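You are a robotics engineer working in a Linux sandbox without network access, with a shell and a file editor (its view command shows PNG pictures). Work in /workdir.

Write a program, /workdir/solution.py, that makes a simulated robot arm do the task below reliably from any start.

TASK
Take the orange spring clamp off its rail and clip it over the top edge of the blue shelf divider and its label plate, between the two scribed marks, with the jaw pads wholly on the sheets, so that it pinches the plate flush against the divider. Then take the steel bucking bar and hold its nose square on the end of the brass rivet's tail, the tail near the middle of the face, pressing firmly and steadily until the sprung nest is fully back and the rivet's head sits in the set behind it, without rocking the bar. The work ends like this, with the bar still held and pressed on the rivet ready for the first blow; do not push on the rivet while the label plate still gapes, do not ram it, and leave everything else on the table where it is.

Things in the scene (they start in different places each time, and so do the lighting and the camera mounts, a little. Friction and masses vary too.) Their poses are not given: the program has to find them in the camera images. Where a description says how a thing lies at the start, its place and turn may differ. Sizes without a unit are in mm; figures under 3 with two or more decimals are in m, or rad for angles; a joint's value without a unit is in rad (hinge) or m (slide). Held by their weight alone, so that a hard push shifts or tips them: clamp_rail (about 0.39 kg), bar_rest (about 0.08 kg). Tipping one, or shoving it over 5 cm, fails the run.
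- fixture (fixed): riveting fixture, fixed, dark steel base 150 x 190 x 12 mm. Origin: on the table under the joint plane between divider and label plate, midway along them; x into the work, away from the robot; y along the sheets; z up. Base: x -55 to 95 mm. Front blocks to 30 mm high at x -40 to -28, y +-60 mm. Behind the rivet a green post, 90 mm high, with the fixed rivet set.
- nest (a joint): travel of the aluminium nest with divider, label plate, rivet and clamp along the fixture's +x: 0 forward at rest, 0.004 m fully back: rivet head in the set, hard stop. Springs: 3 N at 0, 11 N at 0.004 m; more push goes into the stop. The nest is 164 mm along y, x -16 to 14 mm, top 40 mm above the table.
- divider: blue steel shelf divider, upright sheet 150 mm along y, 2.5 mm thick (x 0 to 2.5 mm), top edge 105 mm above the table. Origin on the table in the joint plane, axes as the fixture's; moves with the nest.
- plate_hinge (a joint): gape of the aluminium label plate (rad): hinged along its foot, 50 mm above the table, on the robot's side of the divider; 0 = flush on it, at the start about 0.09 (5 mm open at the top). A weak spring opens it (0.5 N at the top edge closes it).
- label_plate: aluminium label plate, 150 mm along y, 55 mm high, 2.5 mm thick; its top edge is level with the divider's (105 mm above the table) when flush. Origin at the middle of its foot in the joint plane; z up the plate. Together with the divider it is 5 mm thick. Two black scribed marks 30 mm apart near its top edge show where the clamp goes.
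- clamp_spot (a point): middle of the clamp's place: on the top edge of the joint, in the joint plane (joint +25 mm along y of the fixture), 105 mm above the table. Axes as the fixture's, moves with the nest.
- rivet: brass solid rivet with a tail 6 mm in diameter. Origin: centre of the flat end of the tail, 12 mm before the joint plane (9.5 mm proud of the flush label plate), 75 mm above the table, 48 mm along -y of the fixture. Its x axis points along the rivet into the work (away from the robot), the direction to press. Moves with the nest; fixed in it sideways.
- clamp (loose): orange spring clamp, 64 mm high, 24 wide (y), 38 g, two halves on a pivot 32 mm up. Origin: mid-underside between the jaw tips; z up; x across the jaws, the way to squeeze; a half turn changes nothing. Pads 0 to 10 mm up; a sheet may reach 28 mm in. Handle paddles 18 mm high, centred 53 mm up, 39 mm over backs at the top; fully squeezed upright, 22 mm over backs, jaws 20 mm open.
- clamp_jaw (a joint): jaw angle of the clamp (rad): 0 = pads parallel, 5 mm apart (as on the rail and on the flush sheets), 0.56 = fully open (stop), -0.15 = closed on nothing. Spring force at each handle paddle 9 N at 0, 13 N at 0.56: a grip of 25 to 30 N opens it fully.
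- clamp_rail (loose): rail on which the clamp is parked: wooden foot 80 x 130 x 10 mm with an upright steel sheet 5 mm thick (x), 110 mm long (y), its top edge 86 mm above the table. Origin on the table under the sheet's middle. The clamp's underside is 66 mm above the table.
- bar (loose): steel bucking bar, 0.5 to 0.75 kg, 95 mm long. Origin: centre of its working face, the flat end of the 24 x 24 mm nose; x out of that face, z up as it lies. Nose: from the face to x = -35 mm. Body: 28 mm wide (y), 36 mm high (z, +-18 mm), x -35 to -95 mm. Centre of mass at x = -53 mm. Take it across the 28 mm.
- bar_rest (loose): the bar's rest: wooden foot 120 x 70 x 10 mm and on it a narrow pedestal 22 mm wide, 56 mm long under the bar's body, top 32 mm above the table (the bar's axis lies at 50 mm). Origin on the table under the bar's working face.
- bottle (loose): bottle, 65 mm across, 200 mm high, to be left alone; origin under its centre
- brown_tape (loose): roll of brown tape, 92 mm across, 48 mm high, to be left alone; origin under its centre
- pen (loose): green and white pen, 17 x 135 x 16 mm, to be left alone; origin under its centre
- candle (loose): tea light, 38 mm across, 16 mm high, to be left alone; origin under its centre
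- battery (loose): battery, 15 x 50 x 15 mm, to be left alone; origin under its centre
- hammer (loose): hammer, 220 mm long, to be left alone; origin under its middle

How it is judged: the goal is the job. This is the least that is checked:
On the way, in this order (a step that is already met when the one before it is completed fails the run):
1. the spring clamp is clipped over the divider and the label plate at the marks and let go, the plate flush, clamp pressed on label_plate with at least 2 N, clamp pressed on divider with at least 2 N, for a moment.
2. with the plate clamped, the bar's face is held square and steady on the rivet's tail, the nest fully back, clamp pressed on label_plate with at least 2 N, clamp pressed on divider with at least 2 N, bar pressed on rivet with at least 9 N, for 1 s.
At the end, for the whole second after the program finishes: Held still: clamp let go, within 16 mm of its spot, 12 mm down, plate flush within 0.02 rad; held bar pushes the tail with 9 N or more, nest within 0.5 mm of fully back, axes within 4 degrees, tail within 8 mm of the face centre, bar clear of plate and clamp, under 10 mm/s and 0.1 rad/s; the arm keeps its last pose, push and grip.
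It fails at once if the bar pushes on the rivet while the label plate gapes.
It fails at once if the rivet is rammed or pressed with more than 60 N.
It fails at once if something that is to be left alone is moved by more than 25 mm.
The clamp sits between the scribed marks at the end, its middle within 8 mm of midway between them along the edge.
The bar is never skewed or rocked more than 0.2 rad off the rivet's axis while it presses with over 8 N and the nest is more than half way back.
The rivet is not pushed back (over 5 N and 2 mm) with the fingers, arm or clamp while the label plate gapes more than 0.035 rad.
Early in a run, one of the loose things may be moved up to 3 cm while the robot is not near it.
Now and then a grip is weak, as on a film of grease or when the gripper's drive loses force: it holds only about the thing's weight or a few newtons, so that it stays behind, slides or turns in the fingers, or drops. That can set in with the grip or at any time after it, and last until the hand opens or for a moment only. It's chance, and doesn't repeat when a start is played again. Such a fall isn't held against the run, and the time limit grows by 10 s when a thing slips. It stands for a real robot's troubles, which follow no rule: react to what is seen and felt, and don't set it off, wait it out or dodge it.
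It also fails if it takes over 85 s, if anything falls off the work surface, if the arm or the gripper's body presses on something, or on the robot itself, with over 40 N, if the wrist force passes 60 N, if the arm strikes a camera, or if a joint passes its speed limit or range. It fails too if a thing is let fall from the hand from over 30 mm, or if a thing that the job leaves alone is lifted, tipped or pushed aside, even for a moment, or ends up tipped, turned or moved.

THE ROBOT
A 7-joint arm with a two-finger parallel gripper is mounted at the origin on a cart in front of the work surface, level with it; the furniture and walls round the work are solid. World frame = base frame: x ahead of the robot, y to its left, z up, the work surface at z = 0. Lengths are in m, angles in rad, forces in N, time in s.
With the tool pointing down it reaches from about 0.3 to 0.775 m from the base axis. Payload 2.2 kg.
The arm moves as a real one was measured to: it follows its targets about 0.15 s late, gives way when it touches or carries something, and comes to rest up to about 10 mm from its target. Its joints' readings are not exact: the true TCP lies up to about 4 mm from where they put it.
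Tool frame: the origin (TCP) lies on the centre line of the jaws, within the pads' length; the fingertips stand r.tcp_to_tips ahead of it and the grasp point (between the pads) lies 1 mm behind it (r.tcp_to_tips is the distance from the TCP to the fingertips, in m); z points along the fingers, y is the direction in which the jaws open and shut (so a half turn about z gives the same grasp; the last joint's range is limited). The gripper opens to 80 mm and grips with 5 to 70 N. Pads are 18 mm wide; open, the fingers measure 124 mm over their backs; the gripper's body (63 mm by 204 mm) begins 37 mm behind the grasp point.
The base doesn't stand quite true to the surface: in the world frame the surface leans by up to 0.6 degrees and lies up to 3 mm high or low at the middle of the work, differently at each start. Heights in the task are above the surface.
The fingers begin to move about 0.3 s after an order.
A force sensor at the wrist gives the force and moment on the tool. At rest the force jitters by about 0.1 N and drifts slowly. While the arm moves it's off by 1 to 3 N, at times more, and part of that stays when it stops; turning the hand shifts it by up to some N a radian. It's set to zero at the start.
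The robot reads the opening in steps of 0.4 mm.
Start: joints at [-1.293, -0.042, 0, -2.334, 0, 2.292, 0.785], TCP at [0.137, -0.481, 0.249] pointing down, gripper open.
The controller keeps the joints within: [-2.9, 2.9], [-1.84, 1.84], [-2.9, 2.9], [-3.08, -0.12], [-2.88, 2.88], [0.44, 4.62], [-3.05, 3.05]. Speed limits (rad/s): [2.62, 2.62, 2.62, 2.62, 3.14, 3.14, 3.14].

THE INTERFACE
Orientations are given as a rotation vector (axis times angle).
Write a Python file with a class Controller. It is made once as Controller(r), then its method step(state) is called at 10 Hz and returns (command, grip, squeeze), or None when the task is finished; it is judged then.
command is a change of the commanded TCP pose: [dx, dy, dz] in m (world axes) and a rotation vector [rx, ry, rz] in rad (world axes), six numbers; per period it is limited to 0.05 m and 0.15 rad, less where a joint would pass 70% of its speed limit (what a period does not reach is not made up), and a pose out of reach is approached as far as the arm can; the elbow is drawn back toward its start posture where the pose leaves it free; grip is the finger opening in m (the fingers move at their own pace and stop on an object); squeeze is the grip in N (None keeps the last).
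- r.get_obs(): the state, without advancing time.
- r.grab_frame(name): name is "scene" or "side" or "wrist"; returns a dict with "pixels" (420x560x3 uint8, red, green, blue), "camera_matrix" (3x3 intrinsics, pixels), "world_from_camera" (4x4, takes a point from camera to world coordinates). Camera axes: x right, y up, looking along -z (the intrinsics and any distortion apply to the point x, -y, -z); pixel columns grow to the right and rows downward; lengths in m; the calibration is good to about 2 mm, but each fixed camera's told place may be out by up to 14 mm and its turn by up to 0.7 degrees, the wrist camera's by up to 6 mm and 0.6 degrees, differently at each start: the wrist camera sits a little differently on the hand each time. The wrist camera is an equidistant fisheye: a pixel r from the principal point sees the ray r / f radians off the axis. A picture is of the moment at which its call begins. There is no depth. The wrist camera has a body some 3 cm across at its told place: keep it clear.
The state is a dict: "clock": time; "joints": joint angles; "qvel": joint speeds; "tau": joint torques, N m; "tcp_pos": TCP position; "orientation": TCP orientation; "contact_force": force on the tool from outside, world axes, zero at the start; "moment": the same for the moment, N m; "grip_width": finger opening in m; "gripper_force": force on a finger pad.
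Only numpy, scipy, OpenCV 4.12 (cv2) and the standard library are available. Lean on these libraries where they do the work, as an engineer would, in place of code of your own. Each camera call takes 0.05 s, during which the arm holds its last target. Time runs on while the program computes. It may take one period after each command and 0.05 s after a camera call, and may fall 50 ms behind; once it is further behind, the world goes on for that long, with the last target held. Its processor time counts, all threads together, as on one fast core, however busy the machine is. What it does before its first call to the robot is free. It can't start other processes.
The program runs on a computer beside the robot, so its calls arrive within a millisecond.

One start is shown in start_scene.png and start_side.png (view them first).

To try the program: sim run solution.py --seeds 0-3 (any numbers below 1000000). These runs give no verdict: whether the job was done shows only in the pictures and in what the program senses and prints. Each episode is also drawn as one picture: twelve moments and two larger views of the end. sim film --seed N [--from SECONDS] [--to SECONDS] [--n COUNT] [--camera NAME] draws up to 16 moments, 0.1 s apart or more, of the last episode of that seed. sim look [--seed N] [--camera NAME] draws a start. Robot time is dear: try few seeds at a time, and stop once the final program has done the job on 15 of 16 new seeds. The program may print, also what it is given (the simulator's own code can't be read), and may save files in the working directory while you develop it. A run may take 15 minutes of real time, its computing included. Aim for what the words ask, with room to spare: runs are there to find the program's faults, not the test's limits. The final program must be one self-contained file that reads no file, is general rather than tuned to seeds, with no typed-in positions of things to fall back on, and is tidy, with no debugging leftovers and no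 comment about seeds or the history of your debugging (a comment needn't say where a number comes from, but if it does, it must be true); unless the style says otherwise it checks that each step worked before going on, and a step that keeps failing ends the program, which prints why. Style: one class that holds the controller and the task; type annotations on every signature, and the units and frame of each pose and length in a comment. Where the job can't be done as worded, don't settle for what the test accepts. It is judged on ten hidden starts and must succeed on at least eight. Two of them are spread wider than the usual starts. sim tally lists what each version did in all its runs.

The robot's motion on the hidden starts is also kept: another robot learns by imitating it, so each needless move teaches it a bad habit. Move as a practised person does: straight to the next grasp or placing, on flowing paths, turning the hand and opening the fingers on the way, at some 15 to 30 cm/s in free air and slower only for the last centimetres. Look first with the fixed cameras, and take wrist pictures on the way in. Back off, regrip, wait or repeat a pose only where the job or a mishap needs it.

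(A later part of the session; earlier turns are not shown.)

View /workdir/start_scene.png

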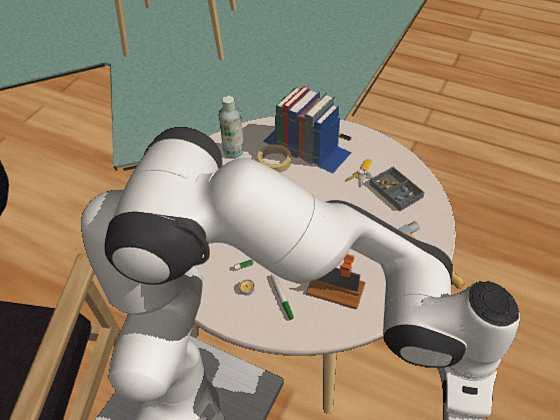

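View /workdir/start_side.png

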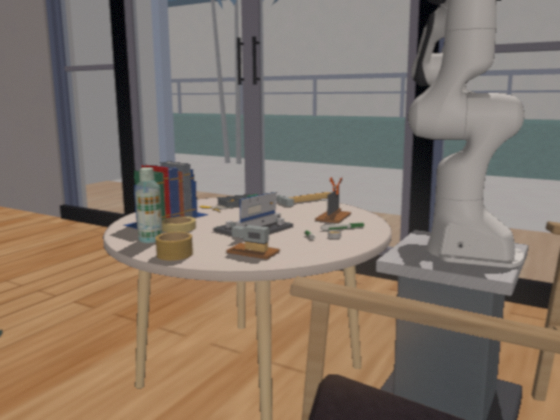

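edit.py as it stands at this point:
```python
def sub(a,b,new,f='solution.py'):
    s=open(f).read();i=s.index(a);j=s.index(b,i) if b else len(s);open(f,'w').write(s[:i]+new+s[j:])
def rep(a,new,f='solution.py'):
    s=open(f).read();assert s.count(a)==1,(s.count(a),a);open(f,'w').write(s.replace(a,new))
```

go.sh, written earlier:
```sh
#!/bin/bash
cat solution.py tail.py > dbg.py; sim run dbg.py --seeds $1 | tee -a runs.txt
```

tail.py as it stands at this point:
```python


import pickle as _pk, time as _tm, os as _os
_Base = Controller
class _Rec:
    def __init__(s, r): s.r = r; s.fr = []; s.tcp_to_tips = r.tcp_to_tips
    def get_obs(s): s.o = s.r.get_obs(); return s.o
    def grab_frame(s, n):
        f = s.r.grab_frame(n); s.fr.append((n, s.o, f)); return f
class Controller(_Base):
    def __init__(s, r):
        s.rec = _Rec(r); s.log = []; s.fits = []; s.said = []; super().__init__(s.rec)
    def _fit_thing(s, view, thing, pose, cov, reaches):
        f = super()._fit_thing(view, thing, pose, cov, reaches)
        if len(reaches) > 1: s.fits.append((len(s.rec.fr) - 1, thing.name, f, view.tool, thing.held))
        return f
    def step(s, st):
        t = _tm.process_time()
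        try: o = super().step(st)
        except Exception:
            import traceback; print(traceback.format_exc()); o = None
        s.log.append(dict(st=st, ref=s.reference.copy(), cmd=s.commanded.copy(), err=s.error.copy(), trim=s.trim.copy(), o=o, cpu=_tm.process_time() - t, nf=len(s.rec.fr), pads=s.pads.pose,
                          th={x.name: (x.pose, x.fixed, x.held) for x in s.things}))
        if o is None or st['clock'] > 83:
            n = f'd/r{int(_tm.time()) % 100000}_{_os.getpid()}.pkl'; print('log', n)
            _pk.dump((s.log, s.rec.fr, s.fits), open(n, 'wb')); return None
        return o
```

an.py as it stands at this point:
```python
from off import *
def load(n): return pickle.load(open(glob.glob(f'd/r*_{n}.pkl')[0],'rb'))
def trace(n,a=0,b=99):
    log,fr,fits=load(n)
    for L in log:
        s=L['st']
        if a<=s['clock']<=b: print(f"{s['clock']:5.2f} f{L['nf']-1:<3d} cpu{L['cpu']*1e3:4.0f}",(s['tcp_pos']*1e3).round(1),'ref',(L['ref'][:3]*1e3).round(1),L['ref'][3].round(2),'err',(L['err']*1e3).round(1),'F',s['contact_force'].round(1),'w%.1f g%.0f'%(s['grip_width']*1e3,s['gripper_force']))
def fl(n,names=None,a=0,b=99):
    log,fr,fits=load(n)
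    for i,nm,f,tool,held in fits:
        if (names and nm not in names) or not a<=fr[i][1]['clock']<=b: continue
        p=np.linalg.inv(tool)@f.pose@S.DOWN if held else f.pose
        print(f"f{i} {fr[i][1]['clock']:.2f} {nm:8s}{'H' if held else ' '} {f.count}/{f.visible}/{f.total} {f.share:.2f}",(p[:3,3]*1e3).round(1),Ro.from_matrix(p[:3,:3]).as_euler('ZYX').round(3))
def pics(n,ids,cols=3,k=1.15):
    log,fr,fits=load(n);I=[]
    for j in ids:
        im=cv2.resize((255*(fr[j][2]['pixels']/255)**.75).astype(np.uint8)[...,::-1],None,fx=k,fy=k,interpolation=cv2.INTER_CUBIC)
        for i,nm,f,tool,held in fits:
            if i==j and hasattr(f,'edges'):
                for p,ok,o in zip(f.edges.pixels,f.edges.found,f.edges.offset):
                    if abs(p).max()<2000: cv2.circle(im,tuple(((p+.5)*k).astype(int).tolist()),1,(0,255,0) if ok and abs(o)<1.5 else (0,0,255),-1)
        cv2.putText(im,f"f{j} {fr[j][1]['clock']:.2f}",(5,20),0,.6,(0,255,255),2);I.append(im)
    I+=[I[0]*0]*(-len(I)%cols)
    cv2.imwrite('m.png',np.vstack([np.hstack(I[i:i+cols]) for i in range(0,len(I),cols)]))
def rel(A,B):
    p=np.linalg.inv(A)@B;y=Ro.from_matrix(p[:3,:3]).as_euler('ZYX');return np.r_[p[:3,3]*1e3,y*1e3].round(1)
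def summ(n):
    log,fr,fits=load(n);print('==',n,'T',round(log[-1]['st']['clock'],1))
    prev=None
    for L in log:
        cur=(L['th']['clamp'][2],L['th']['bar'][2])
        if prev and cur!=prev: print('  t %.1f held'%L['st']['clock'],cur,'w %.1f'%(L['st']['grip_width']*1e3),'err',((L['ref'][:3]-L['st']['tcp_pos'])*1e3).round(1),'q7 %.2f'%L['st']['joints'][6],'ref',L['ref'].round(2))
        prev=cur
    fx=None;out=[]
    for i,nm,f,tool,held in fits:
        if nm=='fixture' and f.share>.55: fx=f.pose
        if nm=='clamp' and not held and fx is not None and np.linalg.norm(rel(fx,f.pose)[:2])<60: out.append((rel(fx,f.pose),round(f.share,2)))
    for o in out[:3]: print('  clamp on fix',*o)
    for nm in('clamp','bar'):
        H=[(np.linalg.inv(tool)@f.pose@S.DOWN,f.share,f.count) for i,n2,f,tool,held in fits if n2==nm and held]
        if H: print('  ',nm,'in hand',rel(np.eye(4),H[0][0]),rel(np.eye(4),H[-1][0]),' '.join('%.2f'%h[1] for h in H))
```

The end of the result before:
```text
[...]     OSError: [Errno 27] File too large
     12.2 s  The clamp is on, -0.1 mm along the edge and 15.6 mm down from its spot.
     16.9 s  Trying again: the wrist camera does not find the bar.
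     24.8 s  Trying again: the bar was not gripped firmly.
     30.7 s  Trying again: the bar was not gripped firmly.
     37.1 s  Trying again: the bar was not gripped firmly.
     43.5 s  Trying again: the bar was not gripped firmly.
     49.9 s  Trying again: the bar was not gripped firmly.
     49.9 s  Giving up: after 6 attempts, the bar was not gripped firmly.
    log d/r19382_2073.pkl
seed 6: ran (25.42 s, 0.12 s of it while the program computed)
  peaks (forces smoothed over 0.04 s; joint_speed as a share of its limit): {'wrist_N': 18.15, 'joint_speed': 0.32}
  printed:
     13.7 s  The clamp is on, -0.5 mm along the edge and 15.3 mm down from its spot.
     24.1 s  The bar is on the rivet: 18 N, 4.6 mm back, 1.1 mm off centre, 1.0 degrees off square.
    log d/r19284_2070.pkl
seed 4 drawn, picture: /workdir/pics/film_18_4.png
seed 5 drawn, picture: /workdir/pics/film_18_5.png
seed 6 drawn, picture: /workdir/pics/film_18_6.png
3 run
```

```bash
cd /workdir; python3 - <<'E'
from edit import *
rep("_pk.dump((s.log, s.rec.fr, s.fits)","_pk.dump((s.log, [(a, b, dict(c, pixels=cv2.imencode('.jpg', c['pixels'], [1, 98, cv2.IMWRITE_JPEG_SAMPLING_FACTOR, cv2.IMWRITE_JPEG_SAMPLING_FACTOR_444])[1])) for a, b, c in s.rec.fr], s.fits)","tail.py")
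sub("def load(n)","def trace",'''def load(n):
    log,fr,fits=pickle.load(open(sorted(glob.glob(f'd/r*_{n}.pkl'))[-1],'rb'))
    for f in fr:
        if f[2]['pixels'].ndim<3: f[2]['pixels']=cv2.imdecode(f[2]['pixels'],1)
    return log,fr,fits
''',"an.py")
E
rm d/r19382_2073.pkl; python3 -c "
from an import *
for n in (2043,2067,2070): summ(n)
I=[]
for n in (2043,2067,2070):
  log,fr,fits=load(n);j=[x[0] for x in fits if x[1]=='clamp' and not x[4]][-1]
  I.append(np.vstack([zoom(fr[-1][2]['pixels'],170,60,200,160,3,1.2,50),zoom(fr[j][2]['pixels'],150,150,200,250,3,1.2,50)]))
cv2.imwrite('m.png',np.hstack(I))"
```

View /workdir/m.png

View /workdir/pics/film_18_5.png

```text
== 2043 T 21.7
  t 5.2 held (True, False) w 21.5 err [-0.2  0.2  6.4] q7 2.50 ref [ 0.51 -0.25  0.12 -2.11  0.01  0.01]
  t 10.9 held (False, False) w 55.9 err [-0.4  0.1  6.3] q7 2.50 ref [ 0.58  0.08  0.14 -1.52  0.    0.02]
  t 15.8 held (False, True) w 27.6 err [-0.4 -0.   6.1] q7 1.52 ref [ 0.37  0.25  0.05 -0.01 -0.01  0.  ]
  clamp on fix [ 0.6 26.4 81.5  1.2 19.4  5.6] 0.9
   clamp in hand [   -1.1     0.6    57.8 -1566.2    -5.1     0.1] [   -1.2     0.5    58.  -1564.6    -4.7     1.3] 0.97 0.97 0.89 0.93 0.91 0.98 0.93 0.94 0.95 0.92 0.94 0.94 0.93 0.94 0.94 0.95
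   bar in hand [55.8  0.   0.3 -4.8 -9.   3.5] [ 55.7   0.    0.3  -5.2 -10.5   3.4] 0.89 0.93 0.93 0.89 0.88 0.91 0.91 0.91 0.91 0.88 0.88 0.85 0.87 0.87 0.87 0.87
== 2067 T 20.6
  t 6.3 held (True, False) w 21.5 err [-0.2  0.7  6.4] q7 -0.66 ref [ 0.49 -0.14  0.13  1.23  0.01 -0.  ]
  t 10.9 held (False, False) w 55.9 err [ 0.1 -0.   6.6] q7 -0.41 ref [ 0.55  0.07  0.15  1.39  0.01 -0.01]
  t 15.2 held (False, True) w 27.6 err [-0.5 -0.   6.1] q7 1.11 ref [ 0.41  0.12  0.06  0.    0.01 -0.01]
  clamp on fix [ 1.2 23.2 90.   2.4  2.4 -6.7] 0.98
   clamp in hand [   1.    -0.6   58.2 1569.1   -9.1    7.8] [   0.9   -0.6   58.3 1571.4  -10.9    6.1] 0.90 0.98 0.91 0.81 0.83 0.79 0.80 0.84 0.84 0.88 0.92 0.92 0.87
   bar in hand [55.5 -0.  -0.1 -7.  -6.6  3.7] [ 55.6  -0.1  -0.1  -8.7 -11.    4.9] 0.79 0.79 0.83 0.75 0.76 0.90 0.90 0.90 0.56 0.56 0.42 0.42 0.42 0.42 0.79 0.80 0.80 0.80 0.80 0.82
== 2070 T 24.1
  t 8.2 held (True, False) w 21.5 err [-0.3 -0.   6.8] q7 -0.10 ref [ 0.46  0.33  0.13  1.57 -0.    0.  ]
  t 13.7 held (False, False) w 55.9 err [0.1 0.  6.6] q7 -0.86 ref [ 0.63 -0.06  0.15  1.52  0.01 -0.01]
  t 18.5 held (False, True) w 27.6 err [-0.4  0.1  6.5] q7 -0.10 ref [ 0.46 -0.29  0.06  0.26  0.01 -0.  ]
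  clamp on fix [ 1.4 24.5 89.7  3.4  3.5 -0.2] 0.98
   clamp in hand [   0.6   -0.8   57.7 1571.6  -12.1    9.1] [   0.7   -0.8   57.7 1573.6  -13.2    9.7] 0.92 0.93 0.92 0.86 0.88 0.89 0.89 0.94 0.88 0.87 0.94 0.91 0.92 0.92 0.86 0.93
   bar in hand [55.7  0.  -1.  -5.3 -4.4 -5.2] [55.9  0.2 -1.3 -5.8  0.6 -7.4] 0.90 0.85 0.67 0.69 0.94 0.96 0.94 0.92 0.83 0.69 0.42 0.67 0.67 0.79 0.76 0.79 0.82 0.79 0.82 0.79 0.79 0.79 0.79
```

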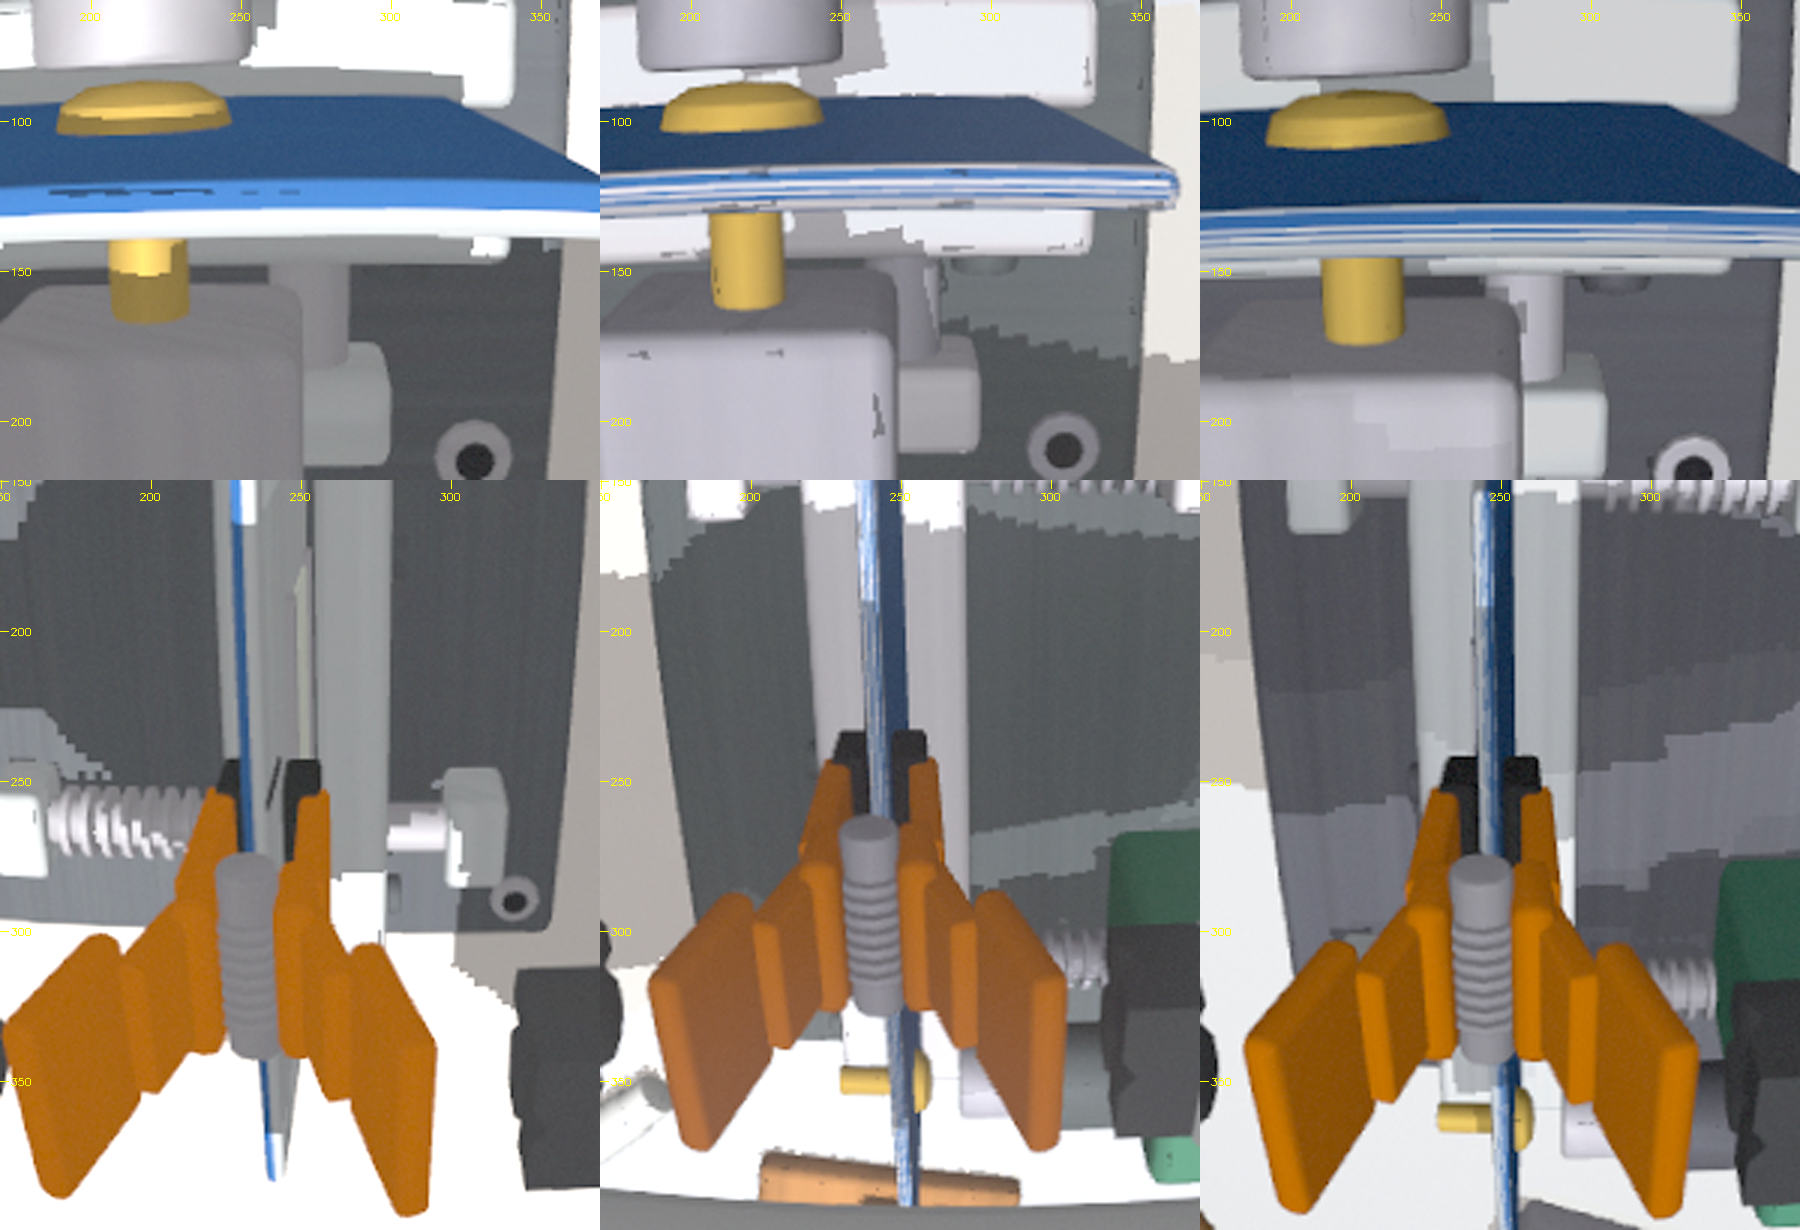

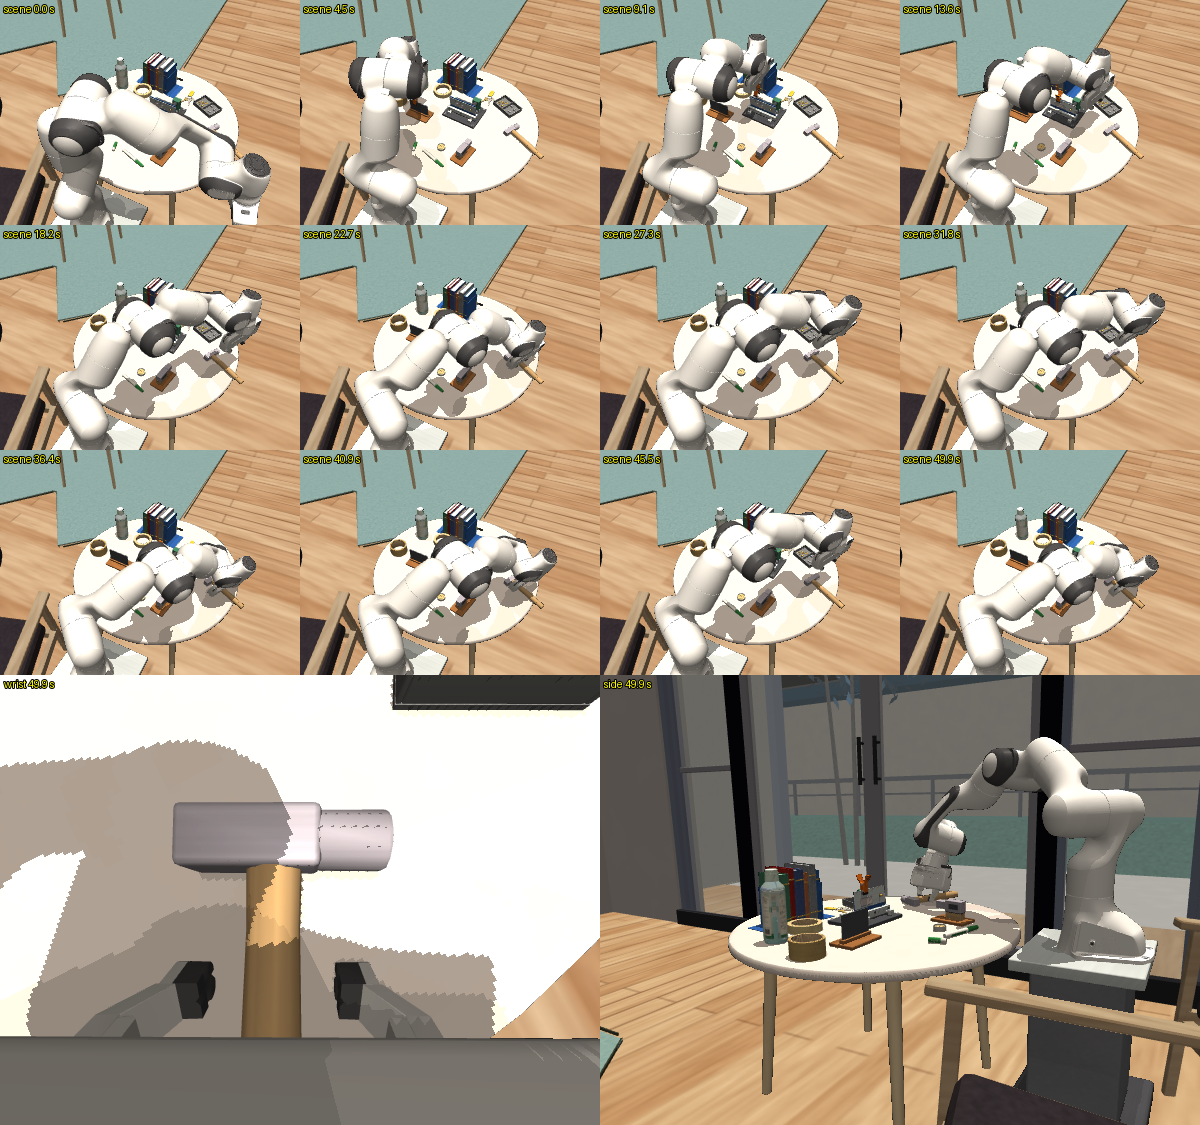

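```bash
cd /workdir; cat > off2.py <<'E'
from an import *
r=R();c=S.Controller(r)
fr=pickle.load(open('d/ex2.pkl','rb'))[1]
orig=c._match
def srch(n,o,f):
    for t in c.things: t.pose=None;t.rough=0
    r.o,r.f=o,f;v=c._view(n);out=[]
    for t in(c.rail,c.rest,c.fixture):
        L=[]
        def m(*a):
            x=orig(*a)
            if a[-1]<.02: L.append(f'{x[0]:.2f}@{x[1][0]*100:.0f},{x[1][1]*100:.0f},{x[2]:.1f}')
            return x
        c._match=m;s,p=c._search(v,t,9)
        if s>(.36 if n=='side' else t.sure): t.pose=p;t.rough=v.rank
        out.append(t.name+' '+' '.join(L))
    print(n,' | '.join(out))
for i in range(12): print(i,end=' ');srch('side',fr[1][1],dict(fr[1][2],pixels=cv2.imread(f'd/side_{i}.png')[...,::-1].copy()))
for f in sorted(glob.glob('d/r*.pkl')):
    log,F,_=load(f.split('_')[1][:-4]);print(f,[ (t,None if log[-1]['th'][t][0] is None else (log[-1]['th'][t][0][:2,3]*100).round().tolist(),log[-1]['th'][t][1]) for t in('rail','rest','fixture')])
    for x in F:
        if x[0]!='wrist': print('   ',end='');srch(*x)
E
OMP_NUM_THREADS=1 python3 off2.py
```

```text
0 side rail 0.50@38,-6,0.4 0.40@43,33,-1.0 0.36@57,-28,0.5 | rest 0.80@41,34,-0.4 0.67@55,-27,0.5 0.59@20,45,0.7 | fixture 0.44@54,12,-0.1
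1 side rail 0.42@51,21,-1.0 0.70@56,-15,0.1 0.41@61,-43,0.1 | rest 0.81@50,24,0.0 0.71@59,-39,0.4 0.40@64,36,-0.7 | fixture 0.39@14,-23,0.1 0.57@63,6,0.3
2 side rail 0.62@42,-6,0.3 0.38@45,28,-0.9 0.31@18,42,-0.8 | rest 0.80@45,29,-0.4 0.62@22,50,0.7 0.55@53,-36,-0.9 | fixture 0.37@60,5,-0.1 0.37@61,5,-0.2
3 side rail 0.71@48,-24,-0.9 0.48@36,23,-1.3 0.44@44,50,-1.0 | rest 0.79@36,25,-0.3 0.67@39,51,0.2 0.53@62,-37,-1.1 | fixture 0.50@60,2,0.1
4 side rail 0.57@43,-4,-0.5 0.34@38,20,-1.2 0.36@20,46,-0.9 | rest 0.65@36,21,-0.3 0.60@20,47,0.6 0.37@62,35,-0.8 | fixture 
5 side rail 0.41@40,-12,0.5 0.71@54,22,0.1 0.39@60,-41,-0.5 | rest 0.64@39,-11,-0.3 0.69@59,-39,0.9 0.34@59,34,-0.9 | fixture 
6 side rail 0.42@44,-30,-1.1 0.74@44,32,0.0 0.42@61,-41,0.3 | rest 0.79@43,-28,-0.3 0.71@60,-39,0.8 0.54@72,-5,-1.0 | fixture 
7 side rail 0.58@42,-17,0.0 0.43@46,35,-1.0 0.33@57,-28,0.4 | rest 0.79@45,36,-0.2 0.65@56,-27,-1.3 0.60@21,46,0.7 | fixture 0.38@57,-1,-0.1 0.40@56,2,0.0
8 side rail 0.41@42,-26,-1.2 0.72@49,18,-0.2 0.43@62,-42,0.4 | rest 0.79@42,-24,-0.3 0.73@61,-40,-1.3 0.65@32,50,0.5 | fixture 
9 side rail 0.41@45,-15,0.6 0.71@50,23,-0.1 0.33@23,44,-1.1 | rest 0.75@46,-15,-0.7 0.54@51,-41,-1.0 0.62@23,47,0.5 | fixture 
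10 side rail 0.57@41,-5,0.2 0.33@37,25,0.9 | rest 0.78@37,25,-0.3 0.54@20,45,0.6 0.52@66,31,-0.9 | fixture 0.36@62,-7,-0.1 0.36@62,-7,-0.1
11 side rail 0.38@44,-14,0.5 0.73@46,18,-1.0 0.41@26,48,-0.9 | rest 0.76@44,-14,-0.5 0.61@20,45,0.6 0.50@73,-26,-0.9 | fixture 
d/r16607_1545.pkl [('rail', [55.0, -15.0], True), ('rest', [55.0, 22.0], False), ('fixture', None, False)]
   side rail 0.42@50,21,-1.2 0.70@54,-14,0.1 0.40@59,-42,0.0 | rest 0.79@50,23,-0.1 0.71@58,-40,-1.6 0.40@63,35,-0.8 | fixture 0.38@13,-25,0.1 0.57@60,7,0.2
   scene rail  | rest 0.59@22,-16,-1.1 | fixture 
   scene rail 0.41@59,51,0.6 0.57@56,-15,0.0 0.32@63,-34,-0.5 | rest 0.77@56,-14,-1.6 0.65@58,51,-1.1 0.59@22,-16,-1.1 | fixture 
d/r16661_1546.pkl [('rail', [42.0, -15.0], True), ('rest', [50.0, 28.0], True), ('fixture', [55.0, 7.0], True)]
   side rail 0.50@38,-6,0.4 0.40@43,33,-1.0 0.36@57,-28,0.5 | rest 0.80@41,34,-0.4 0.67@55,-27,0.5 0.59@20,45,0.7 | fixture 0.44@54,12,-0.1
   scene rail 0.63@41,-14,0.5 | rest 0.56@29,-38,-1.3 | fixture 
   scene rail 0.56@41,-14,0.5 0.33@46,28,0.7 | rest 0.77@41,-14,-1.1 0.44@46,30,-0.4 | fixture 
   scene rail 0.60@41,-14,0.5 | rest 0.76@41,-15,-1.1 0.42@44,31,-0.3 | fixture 0.46@57,7,-0.2
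d/r18219_1798.pkl [('rail', [55.0, -15.0], True), ('rest', [55.0, 22.0], False), ('fixture', [55.0, 4.0], False)]
   side rail 0.42@50,21,-1.2 0.70@54,-14,0.1 0.40@59,-42,0.0 | rest 0.79@50,23,-0.1 0.71@58,-40,-1.6 0.40@63,35,-0.8 | fixture 0.38@13,-25,0.1 0.57@60,7,0.2
   scene rail  | rest 0.59@22,-16,-1.1 | fixture 0.43@61,8,0.1
   scene rail 0.41@58,52,0.6 0.60@56,-15,0.0 | rest 0.66@58,52,-1.1 0.59@22,-16,-1.1 0.40@49,22,0.2 | fixture 
d/r18229_1796.pkl [('rail', [48.0, -16.0], True), ('rest', [45.0, 13.0], False), ('fixture', [47.0, -2.0], False)]
   side rail 0.62@48,-10,-0.6 0.36@39,15,-1.2 | rest 0.66@40,15,-0.3 0.36@64,34,-0.7 0.52@73,-57,-1.2 | fixture 0.37@54,9,-0.2
   scene rail 0.36@21,-44,-1.3 0.41@48,-16,-0.5 | rest 0.58@49,-19,-0.4 0.52@24,-21,-1.0 | fixture 
   scene rail 0.60@48,-15,-0.2 0.41@41,13,-1.5 | rest 0.53@54,55,-0.7 0.76@40,13,0.0 | fixture 
d/r18260_1827.pkl [('rail', [57.0, 21.0], False), ('rest', [46.0, -7.0], False), ('fixture', None, False)]
   side rail 0.39@41,-11,0.6 0.36@61,-35,0.4 0.71@56,22,-0.1 | rest 0.59@40,-8,0.4 0.69@59,-38,1.1 0.33@63,32,-0.9 | fixture 
   scene rail 0.41@42,-11,1.4 | rest 0.75@42,-11,-0.1 0.53@22,-19,-1.0 | fixture 
d/r18266_1836.pkl [('rail', [46.0, 31.0], True), ('rest', [52.0, -30.0], False), ('fixture', None, False)]
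   side rail 0.44@47,-34,-1.2 0.79@49,29,0.0 0.43@65,-43,-0.9 | rest 0.81@47,-32,0.4 0.74@64,-42,-1.4 0.65@44,52,0.5 | fixture 0.31@14,-30,0.0
   scene rail 0.38@22,-14,0.3 | rest 0.46@48,-27,0.3 | fixture 0.43@66,-6,-0.1
d/r18279_1795.pkl [('rail', [50.0, -26.0], False), ('rest', [42.0, 25.0], True), ('fixture', [58.0, 6.0], True)]
   side rail 0.77@54,-33,-0.6 0.50@39,21,-1.2 0.34@40,49,-0.9 | rest 0.81@38,23,0.0 0.68@39,51,0.5 0.56@68,-44,-1.1 | fixture 0.38@12,-20,0.0 0.53@64,-1,0.1
   scene rail 0.41@51,-23,-0.5 | rest 0.52@52,-22,-2.1 | fixture 
   scene rail 0.73@50,-25,-0.5 | rest 0.49@63,-34,1.0 | fixture 
d/r18335_1852.pkl [('rail', [50.0, 18.0], True), ('rest', [51.0, -30.0], False), ('fixture', None, False)]
   side rail 0.42@46,-30,-1.2 0.77@52,15,-0.2 0.43@65,-46,0.4 | rest 0.81@45,-28,-0.3 0.73@64,-44,-1.3 0.65@40,50,0.5 | fixture 
   scene rail 0.36@22,-15,0.5 | rest 0.60@22,-16,-1.1 0.74@47,-22,-0.1 | fixture 
d/r18338_1793.pkl [('rail', [49.0, -14.0], False), ('rest', [57.0, 22.0], True), ('fixture', [65.0, 0.0], True)]
   side rail 0.66@49,-10,0.2 0.38@52,25,-1.0 | rest 0.81@51,26,-0.4 0.55@60,-39,-0.9 0.36@65,32,-0.9 | fixture 0.39@68,2,-0.2 0.39@68,2,-0.2
   scene rail 0.53@48,-12,0.2 | rest 0.66@49,-13,1.8 0.53@29,-37,-1.3 | fixture 
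   scene rail 0.62@49,-13,0.1 0.37@51,24,0.6 | rest 0.58@50,28,1.0 | fixture 
d/r18378_1844.pkl [('rail', [49.0, -29.0], False), ('rest', [52.0, 32.0], True), ('fixture', [58.0, -3.0], True)]
   side rail 0.67@50,-28,0.1 0.42@48,32,1.0 0.35@64,-38,0.4 | rest 0.80@48,32,-0.2 0.69@63,-37,-1.3 0.47@71,29,-0.8 | fixture 0.43@61,-4,0.1 0.43@62,-4,0.1
   scene rail  | rest 0.55@30,-38,-1.3 | fixture 
   scene rail 0.64@48,-28,-0.2 | rest 0.53@60,-36,1.0 | fixture 
   scene rail 0.58@48,-28,-0.1 0.34@75,2,0.3 | rest 0.76@48,-28,1.4 0.37@67,7,0.1 | fixture 0.42@58,-2,-0.2
d/r19087_2043.pkl [('rail', [50.0, -26.0], True), ('rest', [42.0, 25.0], True), ('fixture', [58.0, 6.0], True)]
   side rail 0.77@54,-33,-0.6 0.50@39,21,-1.2 0.34@40,49,-0.9 | rest 0.81@38,23,0.0 0.68@39,51,0.5 0.56@68,-44,-1.1 | fixture 0.38@12,-20,0.0 0.53@64,-1,0.1
   scene rail 0.41@51,-23,-0.5 | rest 0.52@52,-22,-2.1 | fixture 
   scene rail 0.73@50,-25,-0.5 | rest 0.49@63,-34,1.0 | fixture 
d/r19264_2067.pkl [('rail', [49.0, -16.0], True), ('rest', [46.0, 12.0], True), ('fixture', [55.0, 5.0], True)]
   side rail 0.62@48,-10,-0.6 0.36@39,15,-1.2 | rest 0.66@40,15,-0.3 0.36@64,34,-0.7 0.52@73,-57,-1.2 | fixture 0.37@54,9,-0.2
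   scene rail 0.37@21,-44,-1.3 0.41@48,-16,-0.5 | rest 0.59@49,-19,-0.4 0.52@24,-21,-1.0 | fixture 
   scene rail 0.61@48,-14,-0.2 0.41@40,13,-1.5 | rest 0.46@53,54,-0.3 0.77@40,13,0.0 0.53@63,-33,1.0 | fixture 
d/r19284_2070.pkl [('rail', [46.0, 31.0], True), ('rest', [51.0, -27.0], True), ('fixture', [63.0, -8.0], True)]
   side rail 0.44@47,-34,-1.2 0.79@49,29,0.0 0.43@65,-43,-0.9 | rest 0.81@47,-32,0.4 0.74@64,-42,-1.4 0.65@44,52,0.5 | fixture 0.31@14,-30,0.0
   scene rail 0.39@22,-14,0.3 | rest 0.46@48,-27,0.3 | fixture 0.44@66,-6,-0.1
   scene rail 0.49@47,34,0.1 0.34@61,40,0.9 0.43@48,-27,-1.3 | rest 0.53@50,30,-0.1 | fixture 0.54@66,-6,-0.1
```

```bash
cd /workdir && sed -n 1,420p solution.py
```

```bash
cd /workdir && sed -n 421,830p solution.py
```

```bash
cd /workdir && sed -n 831,1300p solution.py
```

```bash
cd /workdir && cat tail.py go.sh an.py edit.py off2.py; sim tally
```

```text
"""Clip the spring clamp over divider and label plate, then hold the bucking bar on the rivet.

The fixed cameras give rough places. On the way to each thing the wrist camera finds it by its
colours and follows its outline; the camera's own place on the hand is measured on the finger pads.

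Units are m, rad, N and s, except where a comment says mm or px. A "pose" is a 4x4 matrix. A
"station" is a TCP pose in the world as [x, y, z, yaw, pitch, roll], all angles zero when the tool
points down with its x axis along the world's.
"""
from __future__ import annotations

from itertools import count, permutations, product
from types import SimpleNamespace as Record
from typing import Any, Callable, Generator, Optional

import cv2
import numpy as np
from numpy.lib.stride_tricks import sliding_window_view
from scipy.spatial.transform import Rotation

Array = np.ndarray
Command = tuple[Array, float, float]    # TCP change (m, rad; world), opening (m), squeeze (N)
Steps = Generator[Command, None, Any]
Box = tuple[str, tuple, tuple, float, float]    # material, centre, size, edge radius (mm), pitch

# Typical colour of each material (red, green, blue); only the contrasts between them are used.
COLOURS = {"table": (189, 183, 180), "wood": (150, 100, 58), "orange": (200, 96, 12),
           "dark": (70, 74, 79), "steel": (144, 149, 156), "alu": (200, 202, 205),
           "blue": (30, 70, 130), "green": (44, 92, 70), "black": (45, 46, 50),
           "other": (130, 130, 132)}
MATERIALS = list(COLOURS)

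# Shapes as rounded boxes, in mm in each thing's own frame. "other" boxes only hide what is behind.
FIXTURE = [("dark", (20, 0, 6), (150, 190, 12), 3, 0),
           ("alu", (-10, 0, 27), (12, 164, 26), 3.8, 0),
           ("alu", (8.5, 0, 27), (11, 164, 26), 3.8, 0),
           ("alu", (-34, 60, 21), (12, 20.5, 18), 3.8, 0),
           ("alu", (-34, -60, 21), (12, 20.5, 18), 3.8, 0),
           ("green", (62, -48, 51), (30, 40, 78), 4.2, 0),
           ("other", (28, -48, 75), (40, 24, 24), 5, 0),
           ("other", (24, 60, 21), (100, 16, 18), 2, 0),
           ("other", (24, -60, 21), (100, 16, 18), 2, 0),
           ("other", (-6, -48, 75), (12, 6, 6), 2, 0),
           ("blue", (1.25, 0, 70), (2.5, 150, 70), 1.2, 0)]
RAIL = [("wood", (0, 0, 5), (80, 130, 10), 3, 0),
        ("wood", (0, 0, 15), (16, 119, 10), 1, 0),
        ("dark", (0, 0, 53), (5, 110, 66), 1.4, 0)]
REST = [("wood", (-55, 0, 5), (120, 70, 10), 3, 0),
        ("wood", (-65, 0, 21), (56, 22, 22), 1, 0)]
BAR = [("steel", (-17.5, 0, 0), (35, 24, 24), 2.1, 0),
       ("steel", (-65, 0, 0), (60, 28, 36), 3.3, 0)]
CLAMP_HALF = [("orange", (15.4, 0, 52.5), (3.8, 23.8, 18), 1.15, 0.275),
              ("orange", (8.6, 0, 39.2), (4.1, 18, 14.9), 1.15, 0.31),
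              ("orange", (5.7, 0, 32.8), (5.3, 21.5, 9.1), 1.15, 0),
              ("orange", (6.75, 0, 21.1), (4, 20, 27.2), 1.15, 0),
              ("black", (4.9, 0, 5), (4.8, 22.1, 10), 1, 0)]
# One finger, in the tool frame with y counted from the pad's face.
FINGER = [("black", (0, 4.8, 0), (16.5, 9.5, 16), 0, 0),
          ("other", (0, 12.5, 0), (18, 6, 16), 0, 0),
          ("other", (0, 14, -14), (19, 12, 12), 0, 0),
          ("other", (0, 20, -32), (21, 20, 26), 0, 0)]
# Straight edges of its pad, likewise: two ends and the outward direction.
PAD_EDGES = [((8.25, 1.3, 8), (8.25, 8.5, 8), (0, 0, 1)),
             ((8.25, 9.5, 7), (8.25, 9.5, -7), (0, 1, 0)),
             ((6.25, 7.9, -7.9), (-7.25, 7.9, -7.9), (0, 1, 0)),
             ((-8.25, 1.5, -7.9), (-8.25, 6.9, -7.9), (-1, 0, 0))]
CAMERAS = ("side", "scene", "wrist")      # from the least exact to the most
HAND_ROW = 392                          # px; below this the wrist picture shows the hand's body

HAND_BODY = ((-0.032, 0.032), (-0.102, 0.102), (-0.11, -0.038))     # x, y, z ranges, tool frame
CAMERA_RADIUS = 0.018

GAPE = 0.09                             # label plate's angle before it is clamped
CLAMP_SPOT = (0.0, 0.025, 0.105)        # fixture frame
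RIVET_TAIL = (-0.012, -0.048, 0.075)    # fixture frame, nest forward
NEST_TRAVEL = 0.004
RAIL_TOP = 0.086                        # rail frame
CLAMP_ON_RAIL = 0.066                   # clamp origin above the rail's
CLAMP_GRASP = 0.054                     # TCP above the clamp's origin
CLAMP_PIVOT = 0.032                     # above the clamp's origin
CLAMP_DEPTH = 0.0143                    # sheets' top edge above the clipped clamp's origin
CLAMP_SINK = 0.004                      # the clamp moves this far out of the hand as it is squeezed
JAW_OPEN, JAW_CLIPPED, JAW_SHUT = 0.56, -0.08, -0.15
BAR_ON_REST = 0.050                     # bar origin above the rest's
BAR_GRASP = (-0.056, 0.0, 0.0)          # TCP in the bar's frame
BAR_SAG = 0.007                         # the arm gives this much under the bar
PRESS_FORCE = 18.0
ATTEMPTS = 6                            # mishaps after which the job is given up

PERIOD = 0.1
CAMERA_TIME = 0.05
# The arm's links as (length, twist in quarter turns, offset): modified Denavit-Hartenberg.
LINKS = [(0, 0, 0.333), (0, -1, 0), (0, 1, 0.316), (0.0825, 1, 0), (-0.0825, -1, 0.384), (0, 1, 0), (0.088, 1, 0)]
JOINT_LAG = np.array([0.055, 0.08, 0.055, 0.08, 0.1, 0.1, 0.1])                 # s
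JOINT_FRICTION = np.array([0.001, 0.002, 0.001, 0.003, 0.017, 0.026, 0.025])    # rad that it holds back
SPEED = 0.27                            # m/s in free air
ACCELERATION = 0.6                      # m/s^2
LEVER = 0.24                            # m of path that one rad of turning counts for
WRIST_LIMIT = 2.94                      # how far the last joint may be asked to turn
REACH = (0.28, 0.80)                    # things are sought this far from the base axis
DOWN = np.diag([1.0, -1.0, -1.0, 1.0])  # half turn about x


class Controller:
    """Perception, motion and the job itself, run as one generator that yields a command a period."""

    def __init__(self, r: Any) -> None:
        cv2.setNumThreads(1)
        self.robot = r
        self.contrast = self._contrast_table()
        self.fixture = self._thing("fixture", self._fixture_boxes(GAPE), sure=0.44)
        self.rail = self._thing("rail", RAIL, sure=0.6)
        self.rest = self._thing("rest", REST, sure=0.76)
        self.clamp = self._thing("clamp", self._clamp_boxes(0.0))
        self.bar = self._thing("bar", BAR)
        self._stack(self.clamp, self.rail, CLAMP_ON_RAIL)
        self._stack(self.bar, self.rest, BAR_ON_REST)
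        self.things = [self.fixture, self.rail, self.clamp, self.rest, self.bar]
        self.finger = self._shape(FINGER)
        self.pads = Record(pose=None, cov=None)     # pose: the tool in the wrist camera's frame
        self.white = dict.fromkeys(CAMERAS, np.log(COLOURS["table"]))      # the table's log colour
        x, y = np.meshgrid(np.arange(0.2, 0.86, 0.01), np.arange(-0.5, 0.51, 0.01))
        self.grid = np.dstack([x, y, np.full_like(x, 0.01)])    # world points just above the table
        self.reachable = (np.hypot(x, y) > REACH[0]) & (np.hypot(x, y) < REACH[1])
        self.bare = np.zeros(x.shape, bool)         # where the wrist camera has seen bare table
        self.state: dict[str, Any] = {}
        self.reference = np.zeros(6)                # station the hand should be at
        self.recent: list[Array] = []               # the last three of those
        self.commanded = np.zeros(6)                # station last sent to the arm
        self.trim = np.zeros(6)                     # integral correction to it
        self.error = np.zeros(6)                    # what is integrated
        self.rubbing = np.zeros(7)                  # which way each joint last turned, -1 to 1
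        self.speed = 0.0                            # m/s along the present path
        self.opening, self.squeeze = 0.08, 45.0
        self.job = self._job()

    def step(self, state: dict[str, Any]) -> Optional[Command]:
        self.state = state
        try:
            return next(self.job, None)
        except RuntimeError as reason:
            self._say(f"Giving up: {reason}.")
            return None

    def _say(self, text: str) -> None:
        print(f"{self.state['clock']:5.1f} s  {text}")

    # ------------------------------------------------------------------ the job
    # Each step returns None if it worked, or else what went wrong, and then leaves the hand empty.

    def _job(self) -> Steps:
        self.reference = self._station(self._tool(), 0.0)
        self.recent, self.commanded = [self.reference.copy()] * 3, self.reference.copy()
        self._survey()
        clipped, trouble = False, None
        for _ in range(ATTEMPTS):
            if trouble and clipped:
                yield from self._find(self.bar)
                clipped = self._still_clipped()
            if not clipped:
                if trouble:
                    yield from self._find(self.clamp)
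                trouble = self._misclipped()
                if trouble:
                    trouble = (yield from self._take_clamp()) or (yield from self._clip_clamp())
                clipped = not trouble
            if clipped:
                trouble = (yield from self._take_bar()) or (yield from self._press_bar())
            if not trouble:
                return
            self._say(f"Trying again: {trouble}.")
        raise RuntimeError(f"after {ATTEMPTS} attempts, {trouble}")

    def _survey(self) -> None:
        """Rough places from the side camera, bettered by the scene camera where it sees them."""
        for camera in ("side", "scene"):
            self._look_from(camera, [self.rail, self.rest, self.fixture])
        if self.rail.pose is None:
            raise RuntimeError("the fixed cameras do not show the clamp's rail")

    def _take_clamp(self) -> Steps:
        """Grasp the clamp by its paddles and squeeze it open."""
        up = self.clamp.pose[2, :3]                 # the world's z in the clamp's frame
        if abs(up[0]) > 0.7:
            return (yield from self._stand_clamp_up())
        lean = np.arctan2(up[1], up[2])             # a fallen clamp: the hand takes part of its lean
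        paddles = self._pose([0, 0, CLAMP_GRASP], roll=-0.6 * lean if abs(lean) > 0.2 else 0.0)
        grasps = [paddles @ self._pose(yaw=turn) @ DOWN for turn in (np.pi / 2, -np.pi / 2)]
        self.opening, self.squeeze = 0.06, 45.0
        trouble = yield from self._reach(self.clamp, grasps, [self.rail, self.clamp, self.fixture, self.rest])
        if trouble:
            return trouble
        self.opening = 0.0
        self._look_from("scene", [self.fixture, self.rest])
        yield from self._await_fingers()
        if not 0.019 < self.state["grip_width"] < 0.024 or self._limp():
            yield from self._open()
            return "the clamp was not squeezed open"
        self._attach(self.clamp, self._pose([0, 0, -CLAMP_SINK]))
        self._set_jaw(JAW_OPEN)
        return None

    def _stand_clamp_up(self) -> Steps:
        """A clamp on its back hides a paddle: take it by the pivot and stand it on its jaws."""
        up = self.clamp.pose[2, :3]
        pivot = self._pose([0, 0, CLAMP_PIVOT], pitch=0.5 * np.arctan2(up[0], up[2]))
        self.opening, self.squeeze = 0.05, 30.0
        trouble = yield from self._reach(self.clamp, [pivot @ self._pose(yaw=turn) @ DOWN for turn in (0, np.pi)],
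                                         [self.clamp])
        if trouble:
            return trouble
        self.opening = 0.0
        yield from self._await_fingers()
        self._attach(self.clamp, np.eye(4))
        self.clamp.home = None
        yield from self._put_down(self.clamp)
        return "the clamp had to be stood up first"

    def _clip_clamp(self) -> Steps:
        """Carry the open clamp to the marks, lower it over both sheets and let it close."""
        if self.fixture.pose is None:               # not yet seen: look beside the rail, or short of the rest
            beyond = self.rest.pose[:3, 3] if self.rest.pose is not None else self.rail.pose[:3, 3] * [1, -1, 1]
            self.fixture.pose = self._pose((self.rail.pose[:3, 3] + beyond) / 2)
        goal = None

        def route(start: Array) -> list[Array]:
            nonlocal goal
            goal = self._choose(self._seats(np.linalg.inv(self.clamp.pose)), goal, self.fixture.fixed)
            above = self._raised(goal, 0.065)
            lift = np.r_[start[:2], max(above[2], start[2] + 0.002), start[3:]]
            return [lift, above, goal]

        trouble = yield from self._follow(route, [0.045, 0.035], [self.clamp, self.fixture, self.rest],
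                                          needs=self.fixture, tolerance=0.0015)
        if trouble:
            yield from self._put_down(self.clamp)
            return trouble
        self._look_from("scene", [self.rest])
        yield from self._open()
        self._detach(self.clamp, self._pose([0, 0, CLAMP_SINK]))
        self._set_jaw(JAW_CLIPPED)
        view = self._view("wrist")
        self._track(view, self.fixture)
        self.clamp.fixed = self._acquire(view, self.clamp, [self.clamp.pose], 0.003, 0.04)
        return self._misclipped()

    def _seats(self, grasp: Array) -> list[Array]:
        """World TCP poses, for a TCP pose in the clamp's frame, that hold it open round the sheets."""
        seat = np.add(CLAMP_SPOT, [-0.0005, 0, -CLAMP_DEPTH - CLAMP_SINK])      # fixture frame
        return [self.fixture.pose @ self._pose(seat, turn) @ grasp for turn in (0, np.pi)]

    def _misclipped(self) -> Optional[str]:
        """What is wrong with the clamp's place on the sheets, as last seen."""
        if not (self.clamp.fixed and self.fixture.fixed):
            return "the clamp is not seen on the sheets"
        seen = np.linalg.inv(self.fixture.pose) @ self.clamp.pose
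        across, along, height = seen[:3, 3] - CLAMP_SPOT
        place = f"{1000 * along:+.1f} mm along the edge and {-1000 * height:.1f} mm down"
        if abs(across) > 0.005 or abs(along) > 0.0035 or not 0.0125 < -height < 0.029 or seen[2, 2] < 0.99:
            return f"the clamp sits {place}"
        self.fixture.shape = self._shape(self._fixture_boxes(0.0))
        self._say(f"The clamp is on, {place} from its spot.")
        return None

    def _still_clipped(self) -> bool:
        """False only if the wrist camera should see the clamp on the sheets and does not."""
        fit = self._fit_thing(self._view("wrist"), self.clamp, self.clamp.pose, self._doubt(0.002, 0.02), (5, 3))
        return fit.visible < 40 or fit.share > 0.5

    def _take_bar(self) -> Steps:
        """Grasp the bar's body from above at its centre of mass."""
        if self.bar.pose is None:                   # not yet seen: look across the fixture from the rail
            self._place(self.rest, self._pose(self.rail.pose[:3, 3] * [1, -1, 1]))
        grasps = [self._pose(BAR_GRASP, roll=k * np.pi / 2) @ DOWN for k in range(4)]
        grasp = min(grasps, key=lambda option: (self.bar.pose @ option)[2, 2])
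        self.opening, self.squeeze = 0.056, 70.0
        trouble = yield from self._reach(self.bar, [grasp], [self.fixture, self.rest, self.bar])
        if trouble:
            return trouble
        self.opening = 0.0
        yield from self._await_fingers()
        if not 0.025 < self.state["grip_width"] < 0.039 or self._limp():
            yield from self._open()
            return "the bar was not gripped firmly"
        self._attach(self.bar, np.eye(4))
        self.trim[2] += BAR_SAG
        return None

    def _on_rivet(self, gap: float, rise: float = 0.0) -> Array:
        """Station that holds the bar's face square, `gap` before the rivet's tail and `rise` above it."""
        face = np.add(RIVET_TAIL, [-gap, 0, rise])                              # fixture frame
        tools = [self.fixture.pose @ self._pose(face, roll=k * np.pi / 2) @ np.linalg.inv(self.bar.pose)
                 for k in range(4)]
        return self._station(min(tools, key=lambda tool: tool[2, 2]), 0.0)

    def _press_bar(self) -> Steps:
        """Bring the bar up to the rivet, push the nest home and hold it there."""
        height = self._safe_height(self.reference, self._on_rivet(0.055), self.reference[2] + 0.05)

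        def route(start: Array) -> list[Array]:
            before = self._on_rivet(0.055)
            before[2] = max(before[2] + 0.015, height - 0.01)
            return [np.r_[start[:2], height, start[3:]], before, self._on_rivet(0.03), self._on_rivet(0.004)]

        trouble = yield from self._follow(route, [0.04, 0.04, 0.012], [self.bar, self.fixture],
                                          needs=self.fixture, tolerance=0.004)
        trouble = trouble or (yield from self._push())
        if trouble:
            yield from self._put_down(self.bar)
        return trouble

    def _push(self) -> Steps:
        """Build up the push along the rivet, then keep the arm's target still and check the hold."""
        axis, touching = self.fixture.pose[:3, 0], self._on_rivet(0.0)
        unloaded = [np.array(self.state["contact_force"])]
        trouble, since = "the push did not become steady", None
        for tick in range(90):
            travel = (self.state["tcp_pos"] - touching[:3]) @ axis
            if travel < -0.002:
                unloaded.append(np.array(self.state["contact_force"]))
            force = (np.median(unloaded, axis=0) - self.state["contact_force"]) @ axis
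            if tick % 4 == 3:
                self._look([self.bar])
            slipping = self._slipping() or travel > NEST_TRAVEL + 0.004
            if slipping or (force > 8 and travel < -0.003) or force > 2 * PRESS_FORCE:
                trouble = "the bar slid in the fingers" if slipping else "the bar met something other than the rivet"
                break
            if since is None or force < PRESS_FORCE - 4:
                since = self.state["clock"] if force > PRESS_FORCE - 1.5 else None
                self.reference[:3] += axis * np.clip(0.0004 * (PRESS_FORCE + 1 - force), 0, 0.003 if force > 2.5 else 0.0015)
                yield self._servo(free=axis)
            elif self.state["clock"] < since + 1.4:
                yield np.zeros(6), self.opening, self.squeeze
            else:
                tool = self._tool()
                held = np.linalg.inv(self.fixture.pose @ self._pose(RIVET_TAIL)) @ tool @ self.bar.pose
                skew, off = np.arccos(min(1.0, held[0, 0])), np.hypot(*held[1:3, 3])
                report = (f"{force:.0f} N, {1000 * held[0, 3]:.1f} mm back, {1000 * off:.1f} mm off centre, "
                          f"{np.degrees(skew):.1f} degrees off square")
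                if skew < 0.055 and off < 0.006 and held[0, 3] > NEST_TRAVEL / 2:
                    self._say(f"The bar is on the rivet: {report}.")
                    return None
                trouble = f"the bar sat badly ({report})"
                break
        self.reference[:3] -= axis * ((self.reference[:3] - touching[:3]) @ axis + 0.015)
        self.recent = [self.reference.copy()] * 3
        for _ in range(3):
            yield self._servo(free=axis)
        return trouble

    def _reach(self, thing: Record, grasps: list[Array], watch: list[Record]) -> Steps:
        """Go over a thing and down to the handiest of its grasps (TCP poses in its frame)."""
        goal = None

        def route(start: Array) -> list[Array]:
            nonlocal goal
            goal = self._choose([thing.pose @ grasp for grasp in grasps], goal, thing.fixed)
            goal[2] = max(goal[2], self._table_height(goal) + 0.016)
            above = np.r_[goal[:2], max(goal[2] + 0.1, 0.19), goal[3:]]
            if start[2] < above[2] - 0.005:
                return [np.r_[start[:2], above[2] + 0.005, start[3:]], above, goal]
            middle = (start + above) / 2
            if np.linalg.norm(start[:2] - above[:2]) > 0.3:     # swing round the robot's base
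                middle[:2] *= max(1.0, 0.45 / np.linalg.norm(middle[:2]))
            return [middle, above, goal]

        rounding = [0.3 if self.reference[2] > 0.23 else 0.025, 0.07]
        return (yield from self._follow(route, rounding, watch, needs=thing, tolerance=0.003))

    def _choose(self, tools: list[Array], before: Optional[Array], exact: bool) -> Array:
        """The station, of these world TCP poses, that the wrist can turn to and that is nearest.

        One chosen `before` is kept if it can be. A place that is not `exact` needs more margin.
        """
        def cost(tool: Array) -> float:
            turn = abs(self._wrist_station(tool)[3] - np.arctan2(tool[1, 3], tool[0, 3]) - np.pi / 4)
            total = abs(self._wrist_station(tool)[3] - (self.reference if before is None else before)[3])
            if before is None and tool[2, 2] > -0.95:           # tilted: mind the camera and the hand's body
                total += 100 * max(0.0, 0.04 - self._clearance(tool)) - 3 * tool[2, 0]
            return total + 20 * (turn > WRIST_LIMIT - (0.0 if exact else 0.18))

        return self._wrist_station(min(tools, key=cost))

    def _wrist_station(self, tool: Array) -> Array:
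        """Station of a world TCP pose, its yaw within the last joint's range."""
        return self._station(tool, np.arctan2(tool[1, 3], tool[0, 3]) + np.pi / 4)

    # ------------------------------------------------------------------ mishaps

    def _limp(self) -> bool:
        return self.state["gripper_force"] < 0.4 * self.squeeze

    def _slipping(self) -> Optional[str]:
        """What is wrong with the grip on the held thing. One small shift is only followed."""
        for thing in self.things:
            if thing.held:
                moved = np.linalg.inv(thing.gripped) @ thing.pose
                shift = np.linalg.norm(self._apply(moved, np.linalg.inv(thing.pose)[:3, 3])
                                       - np.linalg.inv(thing.pose)[:3, 3])
                if abs(self.state["grip_width"] - thing.width) > 0.003 or self._limp():
                    return f"the grip on the {thing.name} gave way"
                if thing.misses > 1 or thing.slides > 1 or shift > 0.006 or np.trace(moved[:3, :3]) < 2.98:
                    return f"the {thing.name} slid in the fingers"
        return None

    def _put_down(self, thing: Record) -> Steps:
        """Free the hand for a fresh grip: leave the thing where it is supported, else on bare table."""
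        yield from self._halt()
        if thing is self.clamp and thing.width < 0.024:
            self._set_jaw(np.interp(self.state["grip_width"], [0.0215, 0.039, 0.0435], [JAW_OPEN, 0, JAW_SHUT]))
        if self.state["grip_width"] > 0.015 and self._refind_held(thing) and not self._supported(thing):
            goal = self._parking(thing)
            height = self._safe_height(self.reference, goal, max(self.reference[2], goal[2] + 0.03))

            def route(start: Array) -> list[Array]:
                return [np.r_[start[:2], height + 0.001, start[3:]], np.r_[goal[:2], height, goal[3:]],
                        self._parking_at(thing, goal)]

            yield from self._follow(route, [0.02, 0.02], [thing], tolerance=0.002, careful=False)
        yield from self._open()
```

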